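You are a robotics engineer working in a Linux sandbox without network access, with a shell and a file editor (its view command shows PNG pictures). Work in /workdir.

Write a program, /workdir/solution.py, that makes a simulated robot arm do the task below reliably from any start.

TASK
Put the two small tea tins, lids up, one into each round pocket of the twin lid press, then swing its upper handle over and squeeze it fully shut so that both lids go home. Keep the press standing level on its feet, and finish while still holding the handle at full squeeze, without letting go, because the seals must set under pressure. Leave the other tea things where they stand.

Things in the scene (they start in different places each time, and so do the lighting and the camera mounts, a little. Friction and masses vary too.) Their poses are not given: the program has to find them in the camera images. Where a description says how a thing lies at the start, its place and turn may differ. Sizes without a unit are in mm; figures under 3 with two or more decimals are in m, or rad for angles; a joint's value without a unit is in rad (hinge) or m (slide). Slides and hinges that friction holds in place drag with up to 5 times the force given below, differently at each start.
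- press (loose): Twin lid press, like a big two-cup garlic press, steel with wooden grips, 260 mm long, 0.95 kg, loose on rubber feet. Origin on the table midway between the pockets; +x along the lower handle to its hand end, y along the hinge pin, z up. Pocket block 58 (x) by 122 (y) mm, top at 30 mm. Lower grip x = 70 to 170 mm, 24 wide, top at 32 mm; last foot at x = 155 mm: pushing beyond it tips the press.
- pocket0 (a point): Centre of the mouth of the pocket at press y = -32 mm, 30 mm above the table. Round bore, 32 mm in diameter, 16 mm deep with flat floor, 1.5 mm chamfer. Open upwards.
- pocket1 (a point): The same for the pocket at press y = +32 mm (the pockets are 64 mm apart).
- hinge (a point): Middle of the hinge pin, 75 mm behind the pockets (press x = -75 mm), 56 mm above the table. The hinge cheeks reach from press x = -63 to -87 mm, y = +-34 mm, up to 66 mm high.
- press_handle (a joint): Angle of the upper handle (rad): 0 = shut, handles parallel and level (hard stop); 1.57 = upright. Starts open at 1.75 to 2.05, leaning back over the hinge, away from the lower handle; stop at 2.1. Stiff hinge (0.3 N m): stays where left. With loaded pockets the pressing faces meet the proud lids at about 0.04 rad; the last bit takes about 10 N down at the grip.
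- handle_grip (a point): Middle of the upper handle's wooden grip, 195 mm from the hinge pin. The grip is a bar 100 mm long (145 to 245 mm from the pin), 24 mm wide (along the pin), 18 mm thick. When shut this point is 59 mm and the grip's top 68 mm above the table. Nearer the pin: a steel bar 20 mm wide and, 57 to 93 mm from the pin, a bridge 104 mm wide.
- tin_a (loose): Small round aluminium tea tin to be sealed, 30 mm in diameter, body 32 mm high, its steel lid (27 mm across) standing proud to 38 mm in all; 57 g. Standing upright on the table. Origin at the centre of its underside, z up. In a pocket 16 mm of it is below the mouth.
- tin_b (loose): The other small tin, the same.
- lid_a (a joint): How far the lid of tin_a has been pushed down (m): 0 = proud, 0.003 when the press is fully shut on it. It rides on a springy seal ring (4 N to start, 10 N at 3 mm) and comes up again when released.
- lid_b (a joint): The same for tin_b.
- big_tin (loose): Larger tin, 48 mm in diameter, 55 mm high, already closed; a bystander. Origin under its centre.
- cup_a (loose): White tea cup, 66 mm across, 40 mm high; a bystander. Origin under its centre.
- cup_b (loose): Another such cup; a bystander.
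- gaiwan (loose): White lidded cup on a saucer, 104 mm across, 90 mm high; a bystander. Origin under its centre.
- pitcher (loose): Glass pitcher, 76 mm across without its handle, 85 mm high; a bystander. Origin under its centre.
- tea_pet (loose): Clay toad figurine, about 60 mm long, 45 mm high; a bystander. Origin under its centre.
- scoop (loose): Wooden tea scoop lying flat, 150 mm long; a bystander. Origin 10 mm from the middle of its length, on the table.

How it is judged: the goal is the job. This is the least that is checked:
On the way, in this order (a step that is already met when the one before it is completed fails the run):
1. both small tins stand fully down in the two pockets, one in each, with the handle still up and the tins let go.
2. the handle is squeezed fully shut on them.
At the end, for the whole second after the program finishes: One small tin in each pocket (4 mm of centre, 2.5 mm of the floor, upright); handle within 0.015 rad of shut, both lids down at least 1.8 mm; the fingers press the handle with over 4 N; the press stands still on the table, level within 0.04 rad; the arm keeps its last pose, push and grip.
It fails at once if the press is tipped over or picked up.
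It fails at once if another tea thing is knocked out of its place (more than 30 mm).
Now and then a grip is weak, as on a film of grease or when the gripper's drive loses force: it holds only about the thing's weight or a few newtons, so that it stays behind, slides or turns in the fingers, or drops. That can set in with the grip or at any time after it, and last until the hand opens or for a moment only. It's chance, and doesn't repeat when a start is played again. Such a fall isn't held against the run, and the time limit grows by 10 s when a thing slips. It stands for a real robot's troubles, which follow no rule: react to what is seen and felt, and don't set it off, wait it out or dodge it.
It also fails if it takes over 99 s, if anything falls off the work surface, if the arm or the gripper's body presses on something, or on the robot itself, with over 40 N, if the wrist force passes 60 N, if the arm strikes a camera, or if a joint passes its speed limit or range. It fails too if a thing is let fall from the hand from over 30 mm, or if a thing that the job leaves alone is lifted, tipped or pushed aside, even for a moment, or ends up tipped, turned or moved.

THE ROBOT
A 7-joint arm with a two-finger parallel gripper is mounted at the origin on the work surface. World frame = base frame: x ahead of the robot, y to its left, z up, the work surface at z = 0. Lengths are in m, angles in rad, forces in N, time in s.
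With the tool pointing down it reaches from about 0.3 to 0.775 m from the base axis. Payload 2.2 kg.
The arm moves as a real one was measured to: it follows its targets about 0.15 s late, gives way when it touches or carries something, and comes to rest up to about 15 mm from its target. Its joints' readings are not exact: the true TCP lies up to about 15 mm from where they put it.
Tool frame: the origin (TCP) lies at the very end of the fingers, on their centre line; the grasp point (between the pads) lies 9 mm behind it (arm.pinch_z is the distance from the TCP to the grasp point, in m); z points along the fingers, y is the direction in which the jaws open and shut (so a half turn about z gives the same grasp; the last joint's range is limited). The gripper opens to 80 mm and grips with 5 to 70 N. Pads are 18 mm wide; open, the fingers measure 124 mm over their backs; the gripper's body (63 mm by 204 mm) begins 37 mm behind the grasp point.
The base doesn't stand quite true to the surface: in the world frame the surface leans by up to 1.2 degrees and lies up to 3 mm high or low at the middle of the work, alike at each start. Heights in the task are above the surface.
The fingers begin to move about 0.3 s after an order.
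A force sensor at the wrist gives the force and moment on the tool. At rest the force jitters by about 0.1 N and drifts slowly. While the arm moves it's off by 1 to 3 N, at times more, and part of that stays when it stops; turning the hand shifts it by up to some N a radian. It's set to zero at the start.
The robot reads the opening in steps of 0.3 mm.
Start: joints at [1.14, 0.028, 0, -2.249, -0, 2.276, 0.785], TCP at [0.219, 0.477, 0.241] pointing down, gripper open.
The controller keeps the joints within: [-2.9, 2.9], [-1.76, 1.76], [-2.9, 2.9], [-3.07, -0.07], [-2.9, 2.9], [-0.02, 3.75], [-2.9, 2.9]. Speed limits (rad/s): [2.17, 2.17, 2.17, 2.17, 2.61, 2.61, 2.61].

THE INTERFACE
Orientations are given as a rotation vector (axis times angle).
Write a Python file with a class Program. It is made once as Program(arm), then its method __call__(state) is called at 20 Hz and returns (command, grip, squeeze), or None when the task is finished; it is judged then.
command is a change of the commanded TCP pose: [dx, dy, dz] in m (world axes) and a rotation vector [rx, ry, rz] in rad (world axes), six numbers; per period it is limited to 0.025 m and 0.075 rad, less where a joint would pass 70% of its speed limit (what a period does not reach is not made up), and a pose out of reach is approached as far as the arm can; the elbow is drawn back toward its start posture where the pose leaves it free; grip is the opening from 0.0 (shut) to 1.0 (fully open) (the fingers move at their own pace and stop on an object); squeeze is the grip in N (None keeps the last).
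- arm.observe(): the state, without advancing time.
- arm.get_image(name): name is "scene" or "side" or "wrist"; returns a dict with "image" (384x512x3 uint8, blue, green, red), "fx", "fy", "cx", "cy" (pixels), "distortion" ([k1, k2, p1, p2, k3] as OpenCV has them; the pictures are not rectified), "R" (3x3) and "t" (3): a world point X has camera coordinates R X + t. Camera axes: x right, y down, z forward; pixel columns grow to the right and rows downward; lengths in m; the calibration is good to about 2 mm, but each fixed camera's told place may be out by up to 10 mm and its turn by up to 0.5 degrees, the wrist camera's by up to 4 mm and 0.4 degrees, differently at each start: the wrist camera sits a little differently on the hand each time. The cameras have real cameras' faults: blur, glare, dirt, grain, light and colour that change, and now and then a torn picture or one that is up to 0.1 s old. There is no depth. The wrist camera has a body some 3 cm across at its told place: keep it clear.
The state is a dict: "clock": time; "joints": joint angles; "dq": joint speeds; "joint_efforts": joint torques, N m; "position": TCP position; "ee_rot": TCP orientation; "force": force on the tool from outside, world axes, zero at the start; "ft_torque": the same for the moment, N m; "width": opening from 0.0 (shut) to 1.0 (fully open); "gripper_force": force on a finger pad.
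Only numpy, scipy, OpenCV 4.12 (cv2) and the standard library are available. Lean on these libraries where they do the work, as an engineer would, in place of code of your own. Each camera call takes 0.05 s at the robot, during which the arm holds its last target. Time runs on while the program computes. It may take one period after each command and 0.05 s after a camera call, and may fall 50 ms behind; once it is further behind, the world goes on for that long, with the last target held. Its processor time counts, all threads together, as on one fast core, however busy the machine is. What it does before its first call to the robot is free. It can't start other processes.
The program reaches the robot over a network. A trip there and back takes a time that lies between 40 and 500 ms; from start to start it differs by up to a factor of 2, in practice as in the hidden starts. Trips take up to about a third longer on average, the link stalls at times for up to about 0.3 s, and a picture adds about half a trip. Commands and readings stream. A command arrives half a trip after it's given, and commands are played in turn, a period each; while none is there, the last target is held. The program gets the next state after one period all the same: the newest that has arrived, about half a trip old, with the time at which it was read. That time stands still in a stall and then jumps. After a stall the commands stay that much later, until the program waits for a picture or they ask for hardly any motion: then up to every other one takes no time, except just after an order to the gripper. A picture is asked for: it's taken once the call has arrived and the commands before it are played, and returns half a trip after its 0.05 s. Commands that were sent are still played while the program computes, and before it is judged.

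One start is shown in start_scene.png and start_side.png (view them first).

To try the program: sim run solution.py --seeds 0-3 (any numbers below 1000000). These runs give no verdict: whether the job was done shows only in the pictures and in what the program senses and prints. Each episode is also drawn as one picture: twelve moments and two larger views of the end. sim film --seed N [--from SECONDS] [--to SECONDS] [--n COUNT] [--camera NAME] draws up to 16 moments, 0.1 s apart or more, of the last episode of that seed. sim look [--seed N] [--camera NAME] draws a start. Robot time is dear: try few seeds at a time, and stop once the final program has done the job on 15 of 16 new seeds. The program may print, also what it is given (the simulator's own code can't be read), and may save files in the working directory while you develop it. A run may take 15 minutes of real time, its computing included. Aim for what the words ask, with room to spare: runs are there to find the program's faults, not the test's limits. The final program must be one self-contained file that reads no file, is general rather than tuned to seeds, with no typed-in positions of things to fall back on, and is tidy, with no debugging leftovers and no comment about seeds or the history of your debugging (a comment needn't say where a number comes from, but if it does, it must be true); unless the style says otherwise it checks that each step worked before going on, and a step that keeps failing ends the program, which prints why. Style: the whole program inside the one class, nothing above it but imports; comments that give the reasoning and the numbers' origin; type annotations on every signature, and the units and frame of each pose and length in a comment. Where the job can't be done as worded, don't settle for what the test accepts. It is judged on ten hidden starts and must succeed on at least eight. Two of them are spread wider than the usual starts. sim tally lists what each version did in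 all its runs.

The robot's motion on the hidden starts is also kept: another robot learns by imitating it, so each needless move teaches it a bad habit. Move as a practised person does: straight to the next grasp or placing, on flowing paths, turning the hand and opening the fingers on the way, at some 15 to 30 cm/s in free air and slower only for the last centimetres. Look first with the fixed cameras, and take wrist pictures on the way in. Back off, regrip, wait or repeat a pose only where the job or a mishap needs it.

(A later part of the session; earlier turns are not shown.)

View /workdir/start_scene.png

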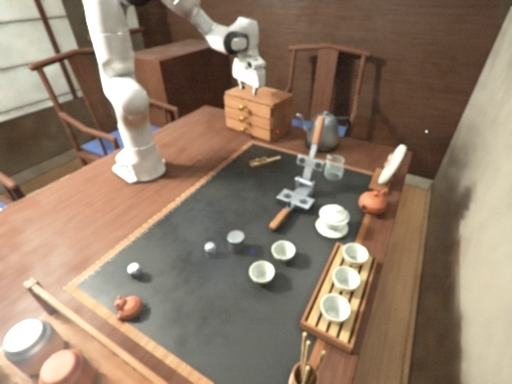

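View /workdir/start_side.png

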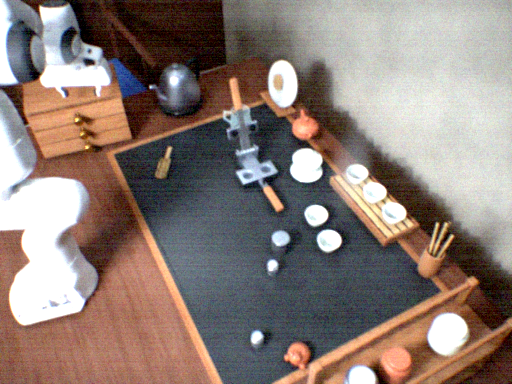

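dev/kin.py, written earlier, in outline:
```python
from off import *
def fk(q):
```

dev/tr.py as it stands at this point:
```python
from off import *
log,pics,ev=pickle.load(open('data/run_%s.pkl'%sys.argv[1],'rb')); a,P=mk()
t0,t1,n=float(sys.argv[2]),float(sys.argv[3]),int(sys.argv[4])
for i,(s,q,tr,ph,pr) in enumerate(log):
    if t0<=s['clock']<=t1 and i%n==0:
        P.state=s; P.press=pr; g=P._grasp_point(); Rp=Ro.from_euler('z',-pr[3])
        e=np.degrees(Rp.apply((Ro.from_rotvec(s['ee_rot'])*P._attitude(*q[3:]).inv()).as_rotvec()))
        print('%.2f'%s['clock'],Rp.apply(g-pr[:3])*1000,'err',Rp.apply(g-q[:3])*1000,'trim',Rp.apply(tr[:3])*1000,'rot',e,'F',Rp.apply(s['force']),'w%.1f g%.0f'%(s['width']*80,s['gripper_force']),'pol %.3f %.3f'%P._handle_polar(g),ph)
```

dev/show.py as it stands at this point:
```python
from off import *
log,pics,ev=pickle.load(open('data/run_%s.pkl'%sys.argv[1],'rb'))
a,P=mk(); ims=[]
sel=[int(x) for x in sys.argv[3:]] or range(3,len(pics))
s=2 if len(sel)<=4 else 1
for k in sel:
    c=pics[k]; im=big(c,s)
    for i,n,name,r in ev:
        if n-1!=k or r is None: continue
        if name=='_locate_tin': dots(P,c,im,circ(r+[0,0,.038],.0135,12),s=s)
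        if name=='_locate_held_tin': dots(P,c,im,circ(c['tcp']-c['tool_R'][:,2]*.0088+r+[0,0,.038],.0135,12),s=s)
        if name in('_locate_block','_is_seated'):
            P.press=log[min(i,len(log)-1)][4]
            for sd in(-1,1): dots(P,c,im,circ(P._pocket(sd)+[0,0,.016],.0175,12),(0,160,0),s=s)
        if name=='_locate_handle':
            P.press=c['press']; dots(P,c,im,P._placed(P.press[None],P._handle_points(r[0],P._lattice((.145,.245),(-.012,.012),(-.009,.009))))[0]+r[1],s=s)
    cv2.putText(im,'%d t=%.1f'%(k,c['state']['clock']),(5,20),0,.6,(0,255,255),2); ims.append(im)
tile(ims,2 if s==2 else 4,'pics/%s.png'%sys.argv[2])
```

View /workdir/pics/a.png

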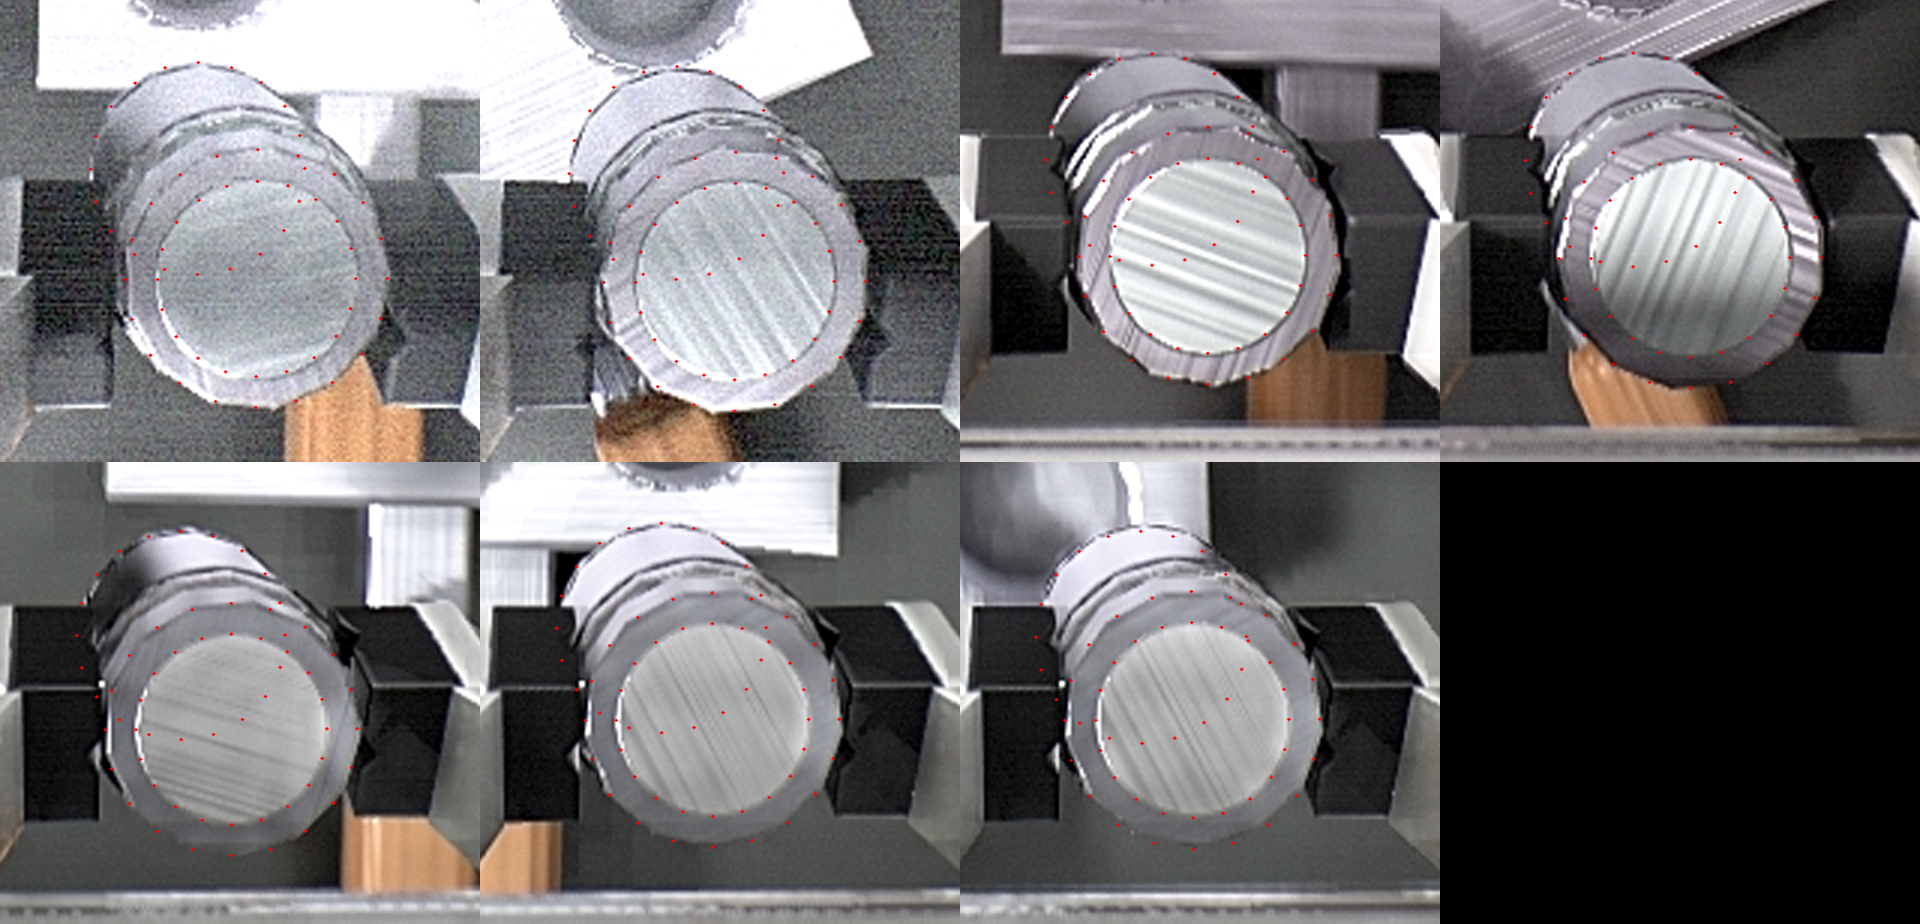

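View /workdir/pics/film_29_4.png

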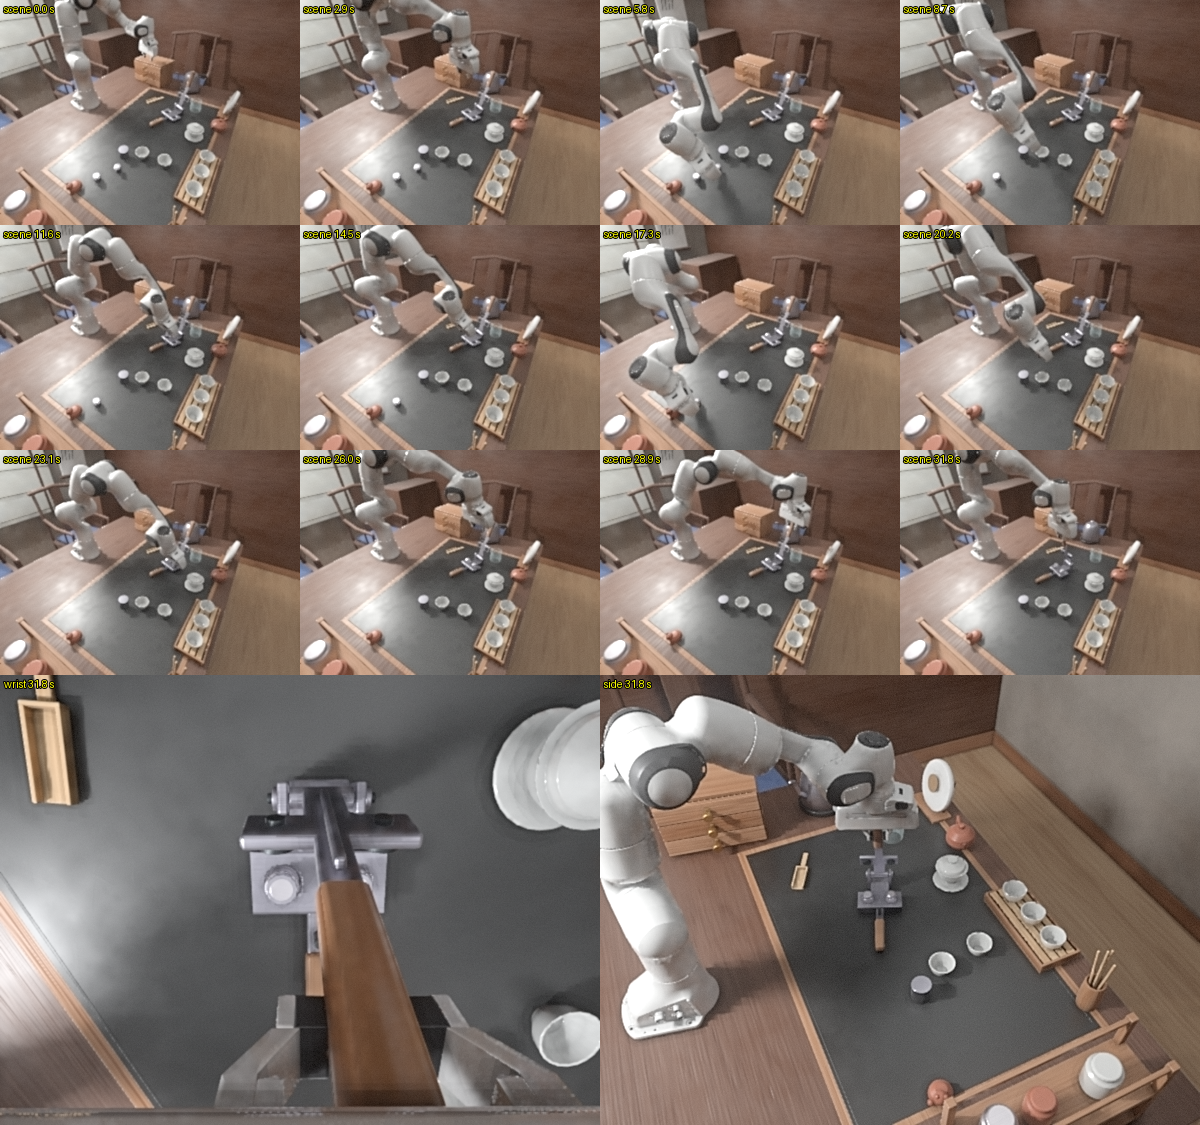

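```bash
cd /workdir; sed -i "s/c\['tcp'\]-c\['tool_R'\]\[:,2\]\*.0088+r+/c['tcp']-c['tool_R'][:,2]*.0088+c['tool_R']@r[0]+/" dev/show.py; python3 dev/show.py 12574 a; sim film --seed 4 --from 29 --to 31.8 --n 12 --camera wrist
```

View /workdir/pics/a.png

View /workdir/pics/part_1_4.png

```text
picture: /workdir/pics/part_2_4.png
```

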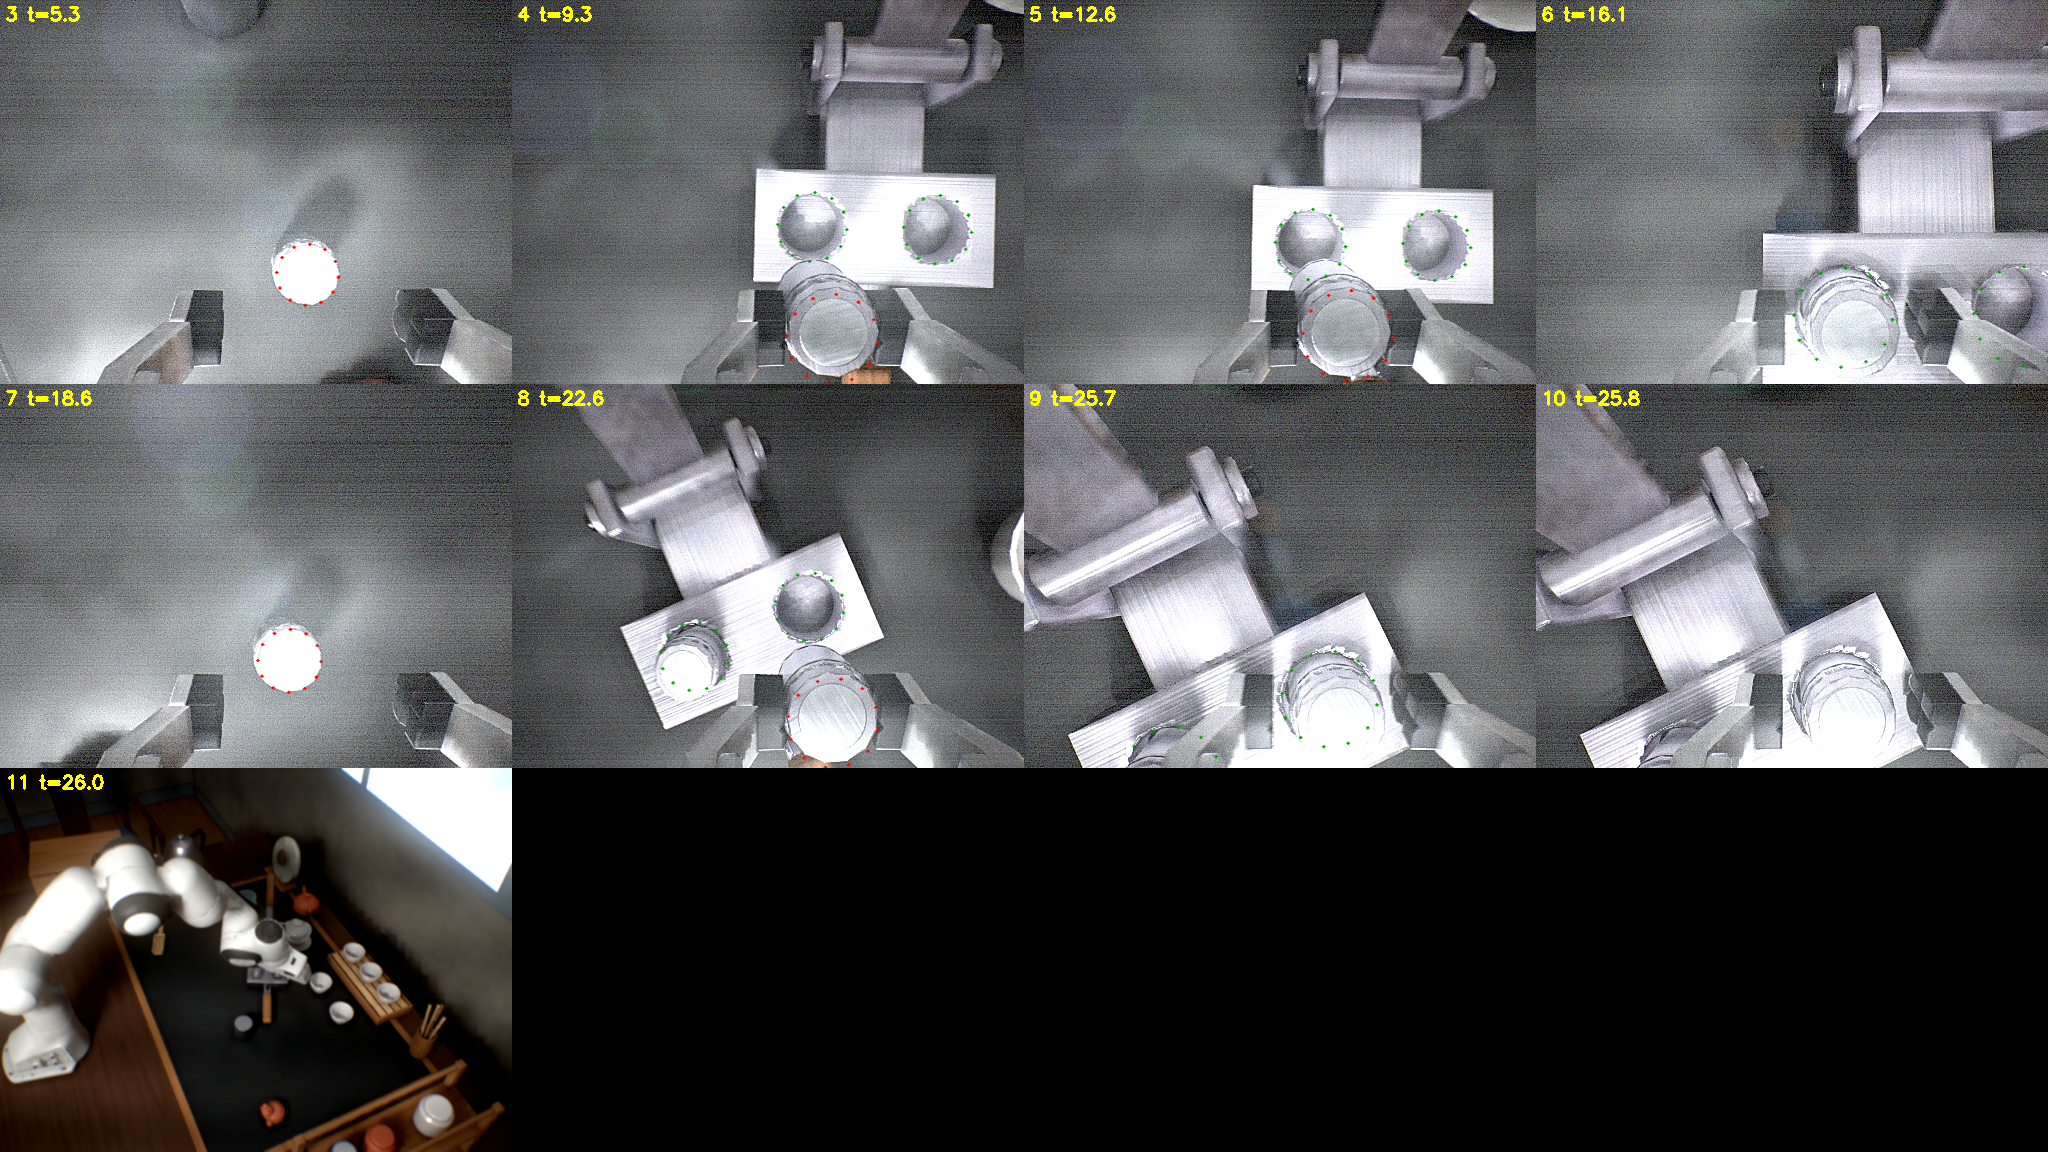

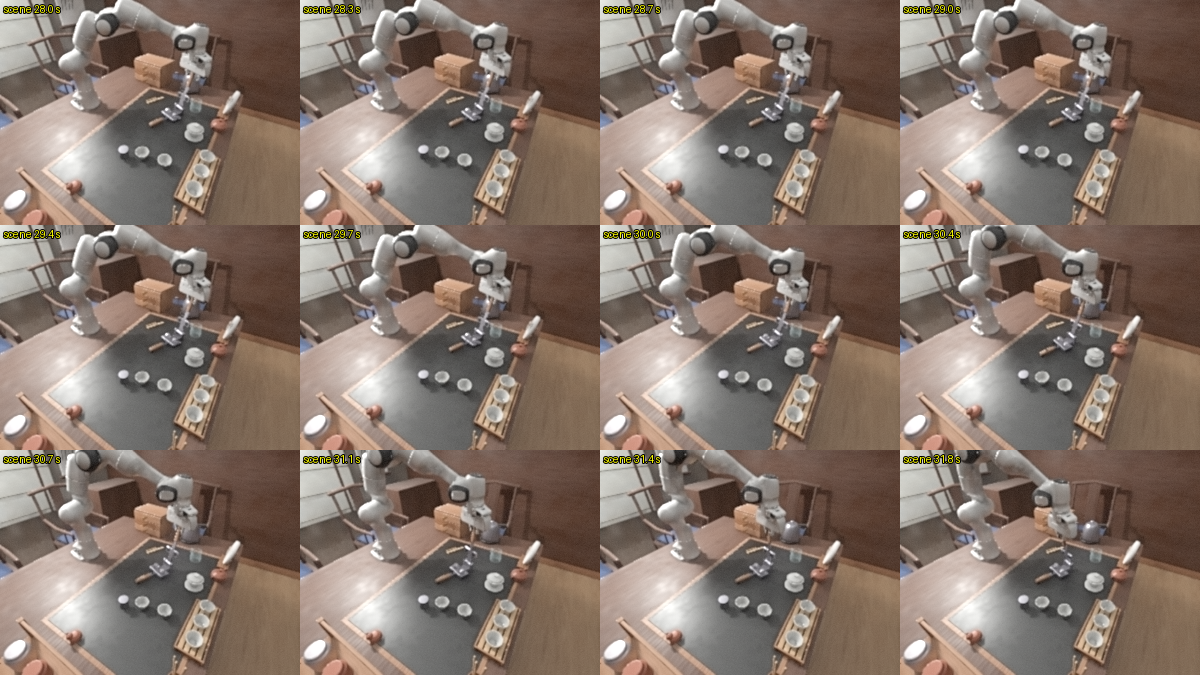

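```bash
cd /workdir/dev; cat > sysid.py <<'E'
from kin import *
np.set_printoptions(precision=4)
a,P=mk()
def data(f):
    log=pickle.load(open(f,'rb'))[0]; ex='ex_' in f; T=[];C=[];R=[];ok=[]
    for l in log:
        s=l[0]
        if ex: r=P._attitude(*l[1][3:]); c=l[1][:3]
        else: r=Ro.from_rotvec(l[2][3:])*P._attitude(*l[1][3:]); c=l[1][:3]+l[2][:3]+r.apply([0,0,.0088])
        T.append(s['clock']);C.append(c);R.append(r); ok.append(np.linalg.norm(s['force'])<2.5 and(ex or 'swing' not in l[3]))
    T=np.array(T); out=[]
    for i in range(12,len(log)-2):
        if not ok[i] or np.abs(np.diff(T[i-10:i+2])-.05).max()>.02: continue
        s=log[i][0]; J=fk(s['joints'])[2]; d=1
        e=np.r_[C[i-d]-s['position'],(R[i-d]*Ro.from_rotvec(s['ee_rot']).inv()).as_rotvec()*.2]; J[3:]*=.2
        dq=s['dq']; ddq=(log[i+1][0]['dq']-log[i-1][0]['dq'])/.1
        if (np.abs(dq)>.012).sum()>=5 and np.abs(dq).max()<.7: out.append((e,np.c_[J*dq,J*np.tanh(dq/.008),J*ddq]))
    return out
for f in sorted(glob.glob('../data/ex_*'))+['../data/run_8190.pkl']:
    D=data(f); A=np.vstack([d[1] for d in D]); b=np.concatenate([d[0] for d in D]); x=np.linalg.lstsq(A,b,rcond=None)[0]
    x0=np.linalg.lstsq(np.c_[A[:,:7],A[:,14:]],b,rcond=None)[0]
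    print(f,len(D),'res',(A@x-b).reshape(-1,6).std(0)*1000,'nofric',(np.c_[A[:,:7],A[:,14:]]@x0-b).reshape(-1,6).std(0)[:3]*1000);print(x.reshape(3,7))
np.set_printoptions(precision=2)
for r,t0,t1 in((8191,11.6,12.1),(8190,23.6,24),(8190,12.7,13.2),(8189,24.8,25.1),(12574,11.1,11.6),(12574,24.8,25.1)):
    log=pickle.load(open('../data/run_%d.pkl'%r,'rb'))[0]; L=[l for l in log if t0<=l[0]['clock']<=t1]; print(r)
    for l in L[1:]:
        Rp=Ro.from_euler('z',-l[4][3]); F=Rp.apply(l[0]['force']-L[0][0]['force']); M=Rp.apply(l[0]['ft_torque']-L[0][0]['ft_torque'])
        if F[2]>1.5: print('  F',F,'M mNm',M*1000,'x,y of line of action at TCP height',np.array([-M[1],M[0]])/F[2]*1000)
E
python3 sysid.py; cd ..; for r in 12570 12571 12574; do python3 dev/tr.py $r 0 26 1 | grep -B1 '_place/_travel' | grep close | cut -c1-130; done
```

```text
../data/ex_4306.pkl 143 res [2.2763 2.5698 4.3176 3.06   1.8315 1.3967] nofric [3.1594 3.0314 4.3715]
[[0.1721 0.2559 0.1954 0.2741 0.1993 0.2666 0.1936]
 [0.0045 0.0031 0.0044 0.0019 0.0093 0.0154 0.0238]
 [0.0082 0.0276 0.0163 0.0281 0.0049 0.0232 0.0183]]
../data/ex_4307.pkl 124 res [3.9202 3.8471 5.0431 3.7369 1.8834 1.1857] nofric [4.4128 4.0242 4.9942]
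[[ 0.2216  0.2838  0.2352  0.2902  0.2752  0.3043  0.2467]
 [ 0.0016 -0.0029  0.0035  0.001   0.0047  0.0148  0.0241]
 [ 0.0115  0.0275  0.0348  0.0286  0.0173  0.035   0.0263]]
../data/ex_4310.pkl 139 res [4.1521 4.8014 4.018  3.6108 2.6797 1.6548] nofric [4.406  4.9285 4.1067]
[[ 0.2105  0.2685  0.1995  0.2741  0.124   0.2824  0.2298]
 [-0.0011  0.0006 -0.0008  0.0044  0.0083  0.0132  0.0185]
 [ 0.0186  0.0296  0.0244  0.0334 -0.0013  0.0335  0.0185]]
../data/run_8190.pkl 213 res [3.4498 4.0429 5.0272 2.9365 2.2647 1.5046] nofric [4.0586 4.3709 5.6976]
[[ 0.2011  0.2374  0.2025  0.2447  0.2847  0.2669  0.1929]
 [-0.0018  0.0089  0.0021  0.0104  0.0019  0.0122  0.0258]
 [ 0.0125  0.0171  0.0153  0.0211  0.0091  0.0211  0.0145]]
8191
  F [ 0.48 -0.45  2.7 ] M mNm [-134.56  199.15   32.62] x,y of line of action at TCP height [-73.76 -49.84]
  F [ 0.36 -0.19  3.22] M mNm [-124.75  188.89   43.15] x,y of line of action at TCP height [-58.71 -38.78]
  F [ 0.76 -0.96  4.53] M mNm [-271.34  257.1    80.12] x,y of line of action at TCP height [-56.78 -59.93]
  F [ 0.75 -1.09  4.99] M mNm [-313.05  329.88   86.5 ] x,y of line of action at TCP height [-66.09 -62.72]
  F [ 0.93 -1.6   6.66] M mNm [-395.21  425.56  122.42] x,y of line of action at TCP height [-63.89 -59.34]
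  F [ 1.02 -1.93  7.89] M mNm [-466.98  483.99  146.86] x,y of line of action at TCP height [-61.31 -59.15]
8190
  F [ 0.64 -0.6   5.39] M mNm [-256.53  254.96   50.47] x,y of line of action at TCP height [-47.32 -47.61]
  F [0.08 0.69 1.74] M mNm [117.96  15.98 -77.47] x,y of line of action at TCP height [-9.17 67.68]
8190
  F [ 1.1  -1.06  6.74] M mNm [-314.96  366.12   82.61] x,y of line of action at TCP height [-54.34 -46.75]
  F [ 0.22 -0.31  2.87] M mNm [-36.94 219.92   9.1 ] x,y of line of action at TCP height [-76.73 -12.89]
  F [ 0.5  -0.63  4.55] M mNm [-137.59  276.13   55.04] x,y of line of action at TCP height [-60.66 -30.22]
  F [ 0.66 -0.73  5.9 ] M mNm [-199.79  377.57   78.39] x,y of line of action at TCP height [-63.94 -33.83]
8189
  F [ 0.   -1.46  5.91] M mNm [-33.13 468.16 100.  ] x,y of line of action at TCP height [-79.28  -5.61]
  F [ 0.3  -0.33  2.78] M mNm [ 51.41 150.63  14.95] x,y of line of action at TCP height [-54.15  18.48]
  F [ 0.62 -0.96  5.2 ] M mNm [ 51.13 263.81  44.97] x,y of line of action at TCP height [-50.75   9.83]
  F [ 0.47 -0.97  6.05] M mNm [ 66.63 348.02  58.25] x,y of line of action at TCP height [-57.54  11.02]
12574
  F [ 0.17 -1.1   4.13] M mNm [-269.52  419.01   89.6 ] x,y of line of action at TCP height [-101.41  -65.23]
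  F [ 0.16 -0.39  2.43] M mNm [-101.12  254.17   19.46] x,y of line of action at TCP height [-104.55  -41.6 ]
  F [ 0.49 -1.26  5.23] M mNm [-298.38  436.71   90.71] x,y of line of action at TCP height [-83.48 -57.04]
  F [ 1.1  -1.81  7.16] M mNm [-425.7   463.02  158.77] x,y of line of action at TCP height [-64.67 -59.46]
  F [ 1.25 -1.87  7.64] M mNm [-464.01  475.16  166.48] x,y of line of action at TCP height [-62.23 -60.77]
  F [ 1.77 -2.19  8.7 ] M mNm [-528.6   497.39  192.94] x,y of line of action at TCP height [-57.19 -60.78]
12574
  F [-0.22  0.62  2.04] M mNm [ 91.16 117.16 -14.32] x,y of line of action at TCP height [-57.41  44.67]
  F [ 1.58 -2.38  5.59] M mNm [-367.92   -7.5   171.  ] x,y of line of action at TCP height [  1.34 -65.79]
  F [ 0.67 -2.3   4.76] M mNm [-311.73  161.62  180.91] x,y of line of action at TCP height [-33.95 -65.47]
  F [ 0.84 -2.5   5.92] M mNm [-263.8   185.01  156.74] x,y of line of action at TCP height [-31.23 -44.53]
7.75 [467.2 161.2  28.4] err [ 2.1  1.  -1.6] trim [ 1.6 -0.9  1.1] rot [-0.   0.3  0.3] F [ 0.1  0.1 -0.3] w28.0 g45 pol -0.056 0
18.64 [566.8 142.7  29.9] err [ 0.   1.2 -1.3] trim [0.8 1.8 0.6] rot [-0.2  0.5  0.7] F [ 0.1  0.1 -0.6] w28.0 g45 pol -0.045 0.6
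7.33 [ 449.6 -198.2   28.1] err [ 1.   0.5 -1.9] trim [1.2 0.6 1.1] rot [0.7 0.7 0.5] F [ 0.5 -0.6  1.5] w28.0 g45 pol -0.059 0.52
18.15 [536.9  89.6  30.3] err [ 0.8  1.1 -1.4] trim [1.2 0.4 1.2] rot [-0.3  0.5 -0.1] F [ 0.4 -0.3 -0.5] w28.0 g45 pol -0.047 0.6
6.98 [345.4 -24.   28.1] err [ 0.   2.1 -1.9] trim [0.5 0.4 1.7] rot [0.6 0.8 1. ] F [-0.1  0.  -0.2] w28.0 g45 pol -0.073 0.421 /
20.28 [348.6 129.2  30.2] err [-0.4  1.4 -1.3] trim [0.4 2.4 0.8] rot [-0.5  0.3  0.1] F [-0.1 -0.1 -0.4] w28.0 g45 pol -0.068 0.4
```

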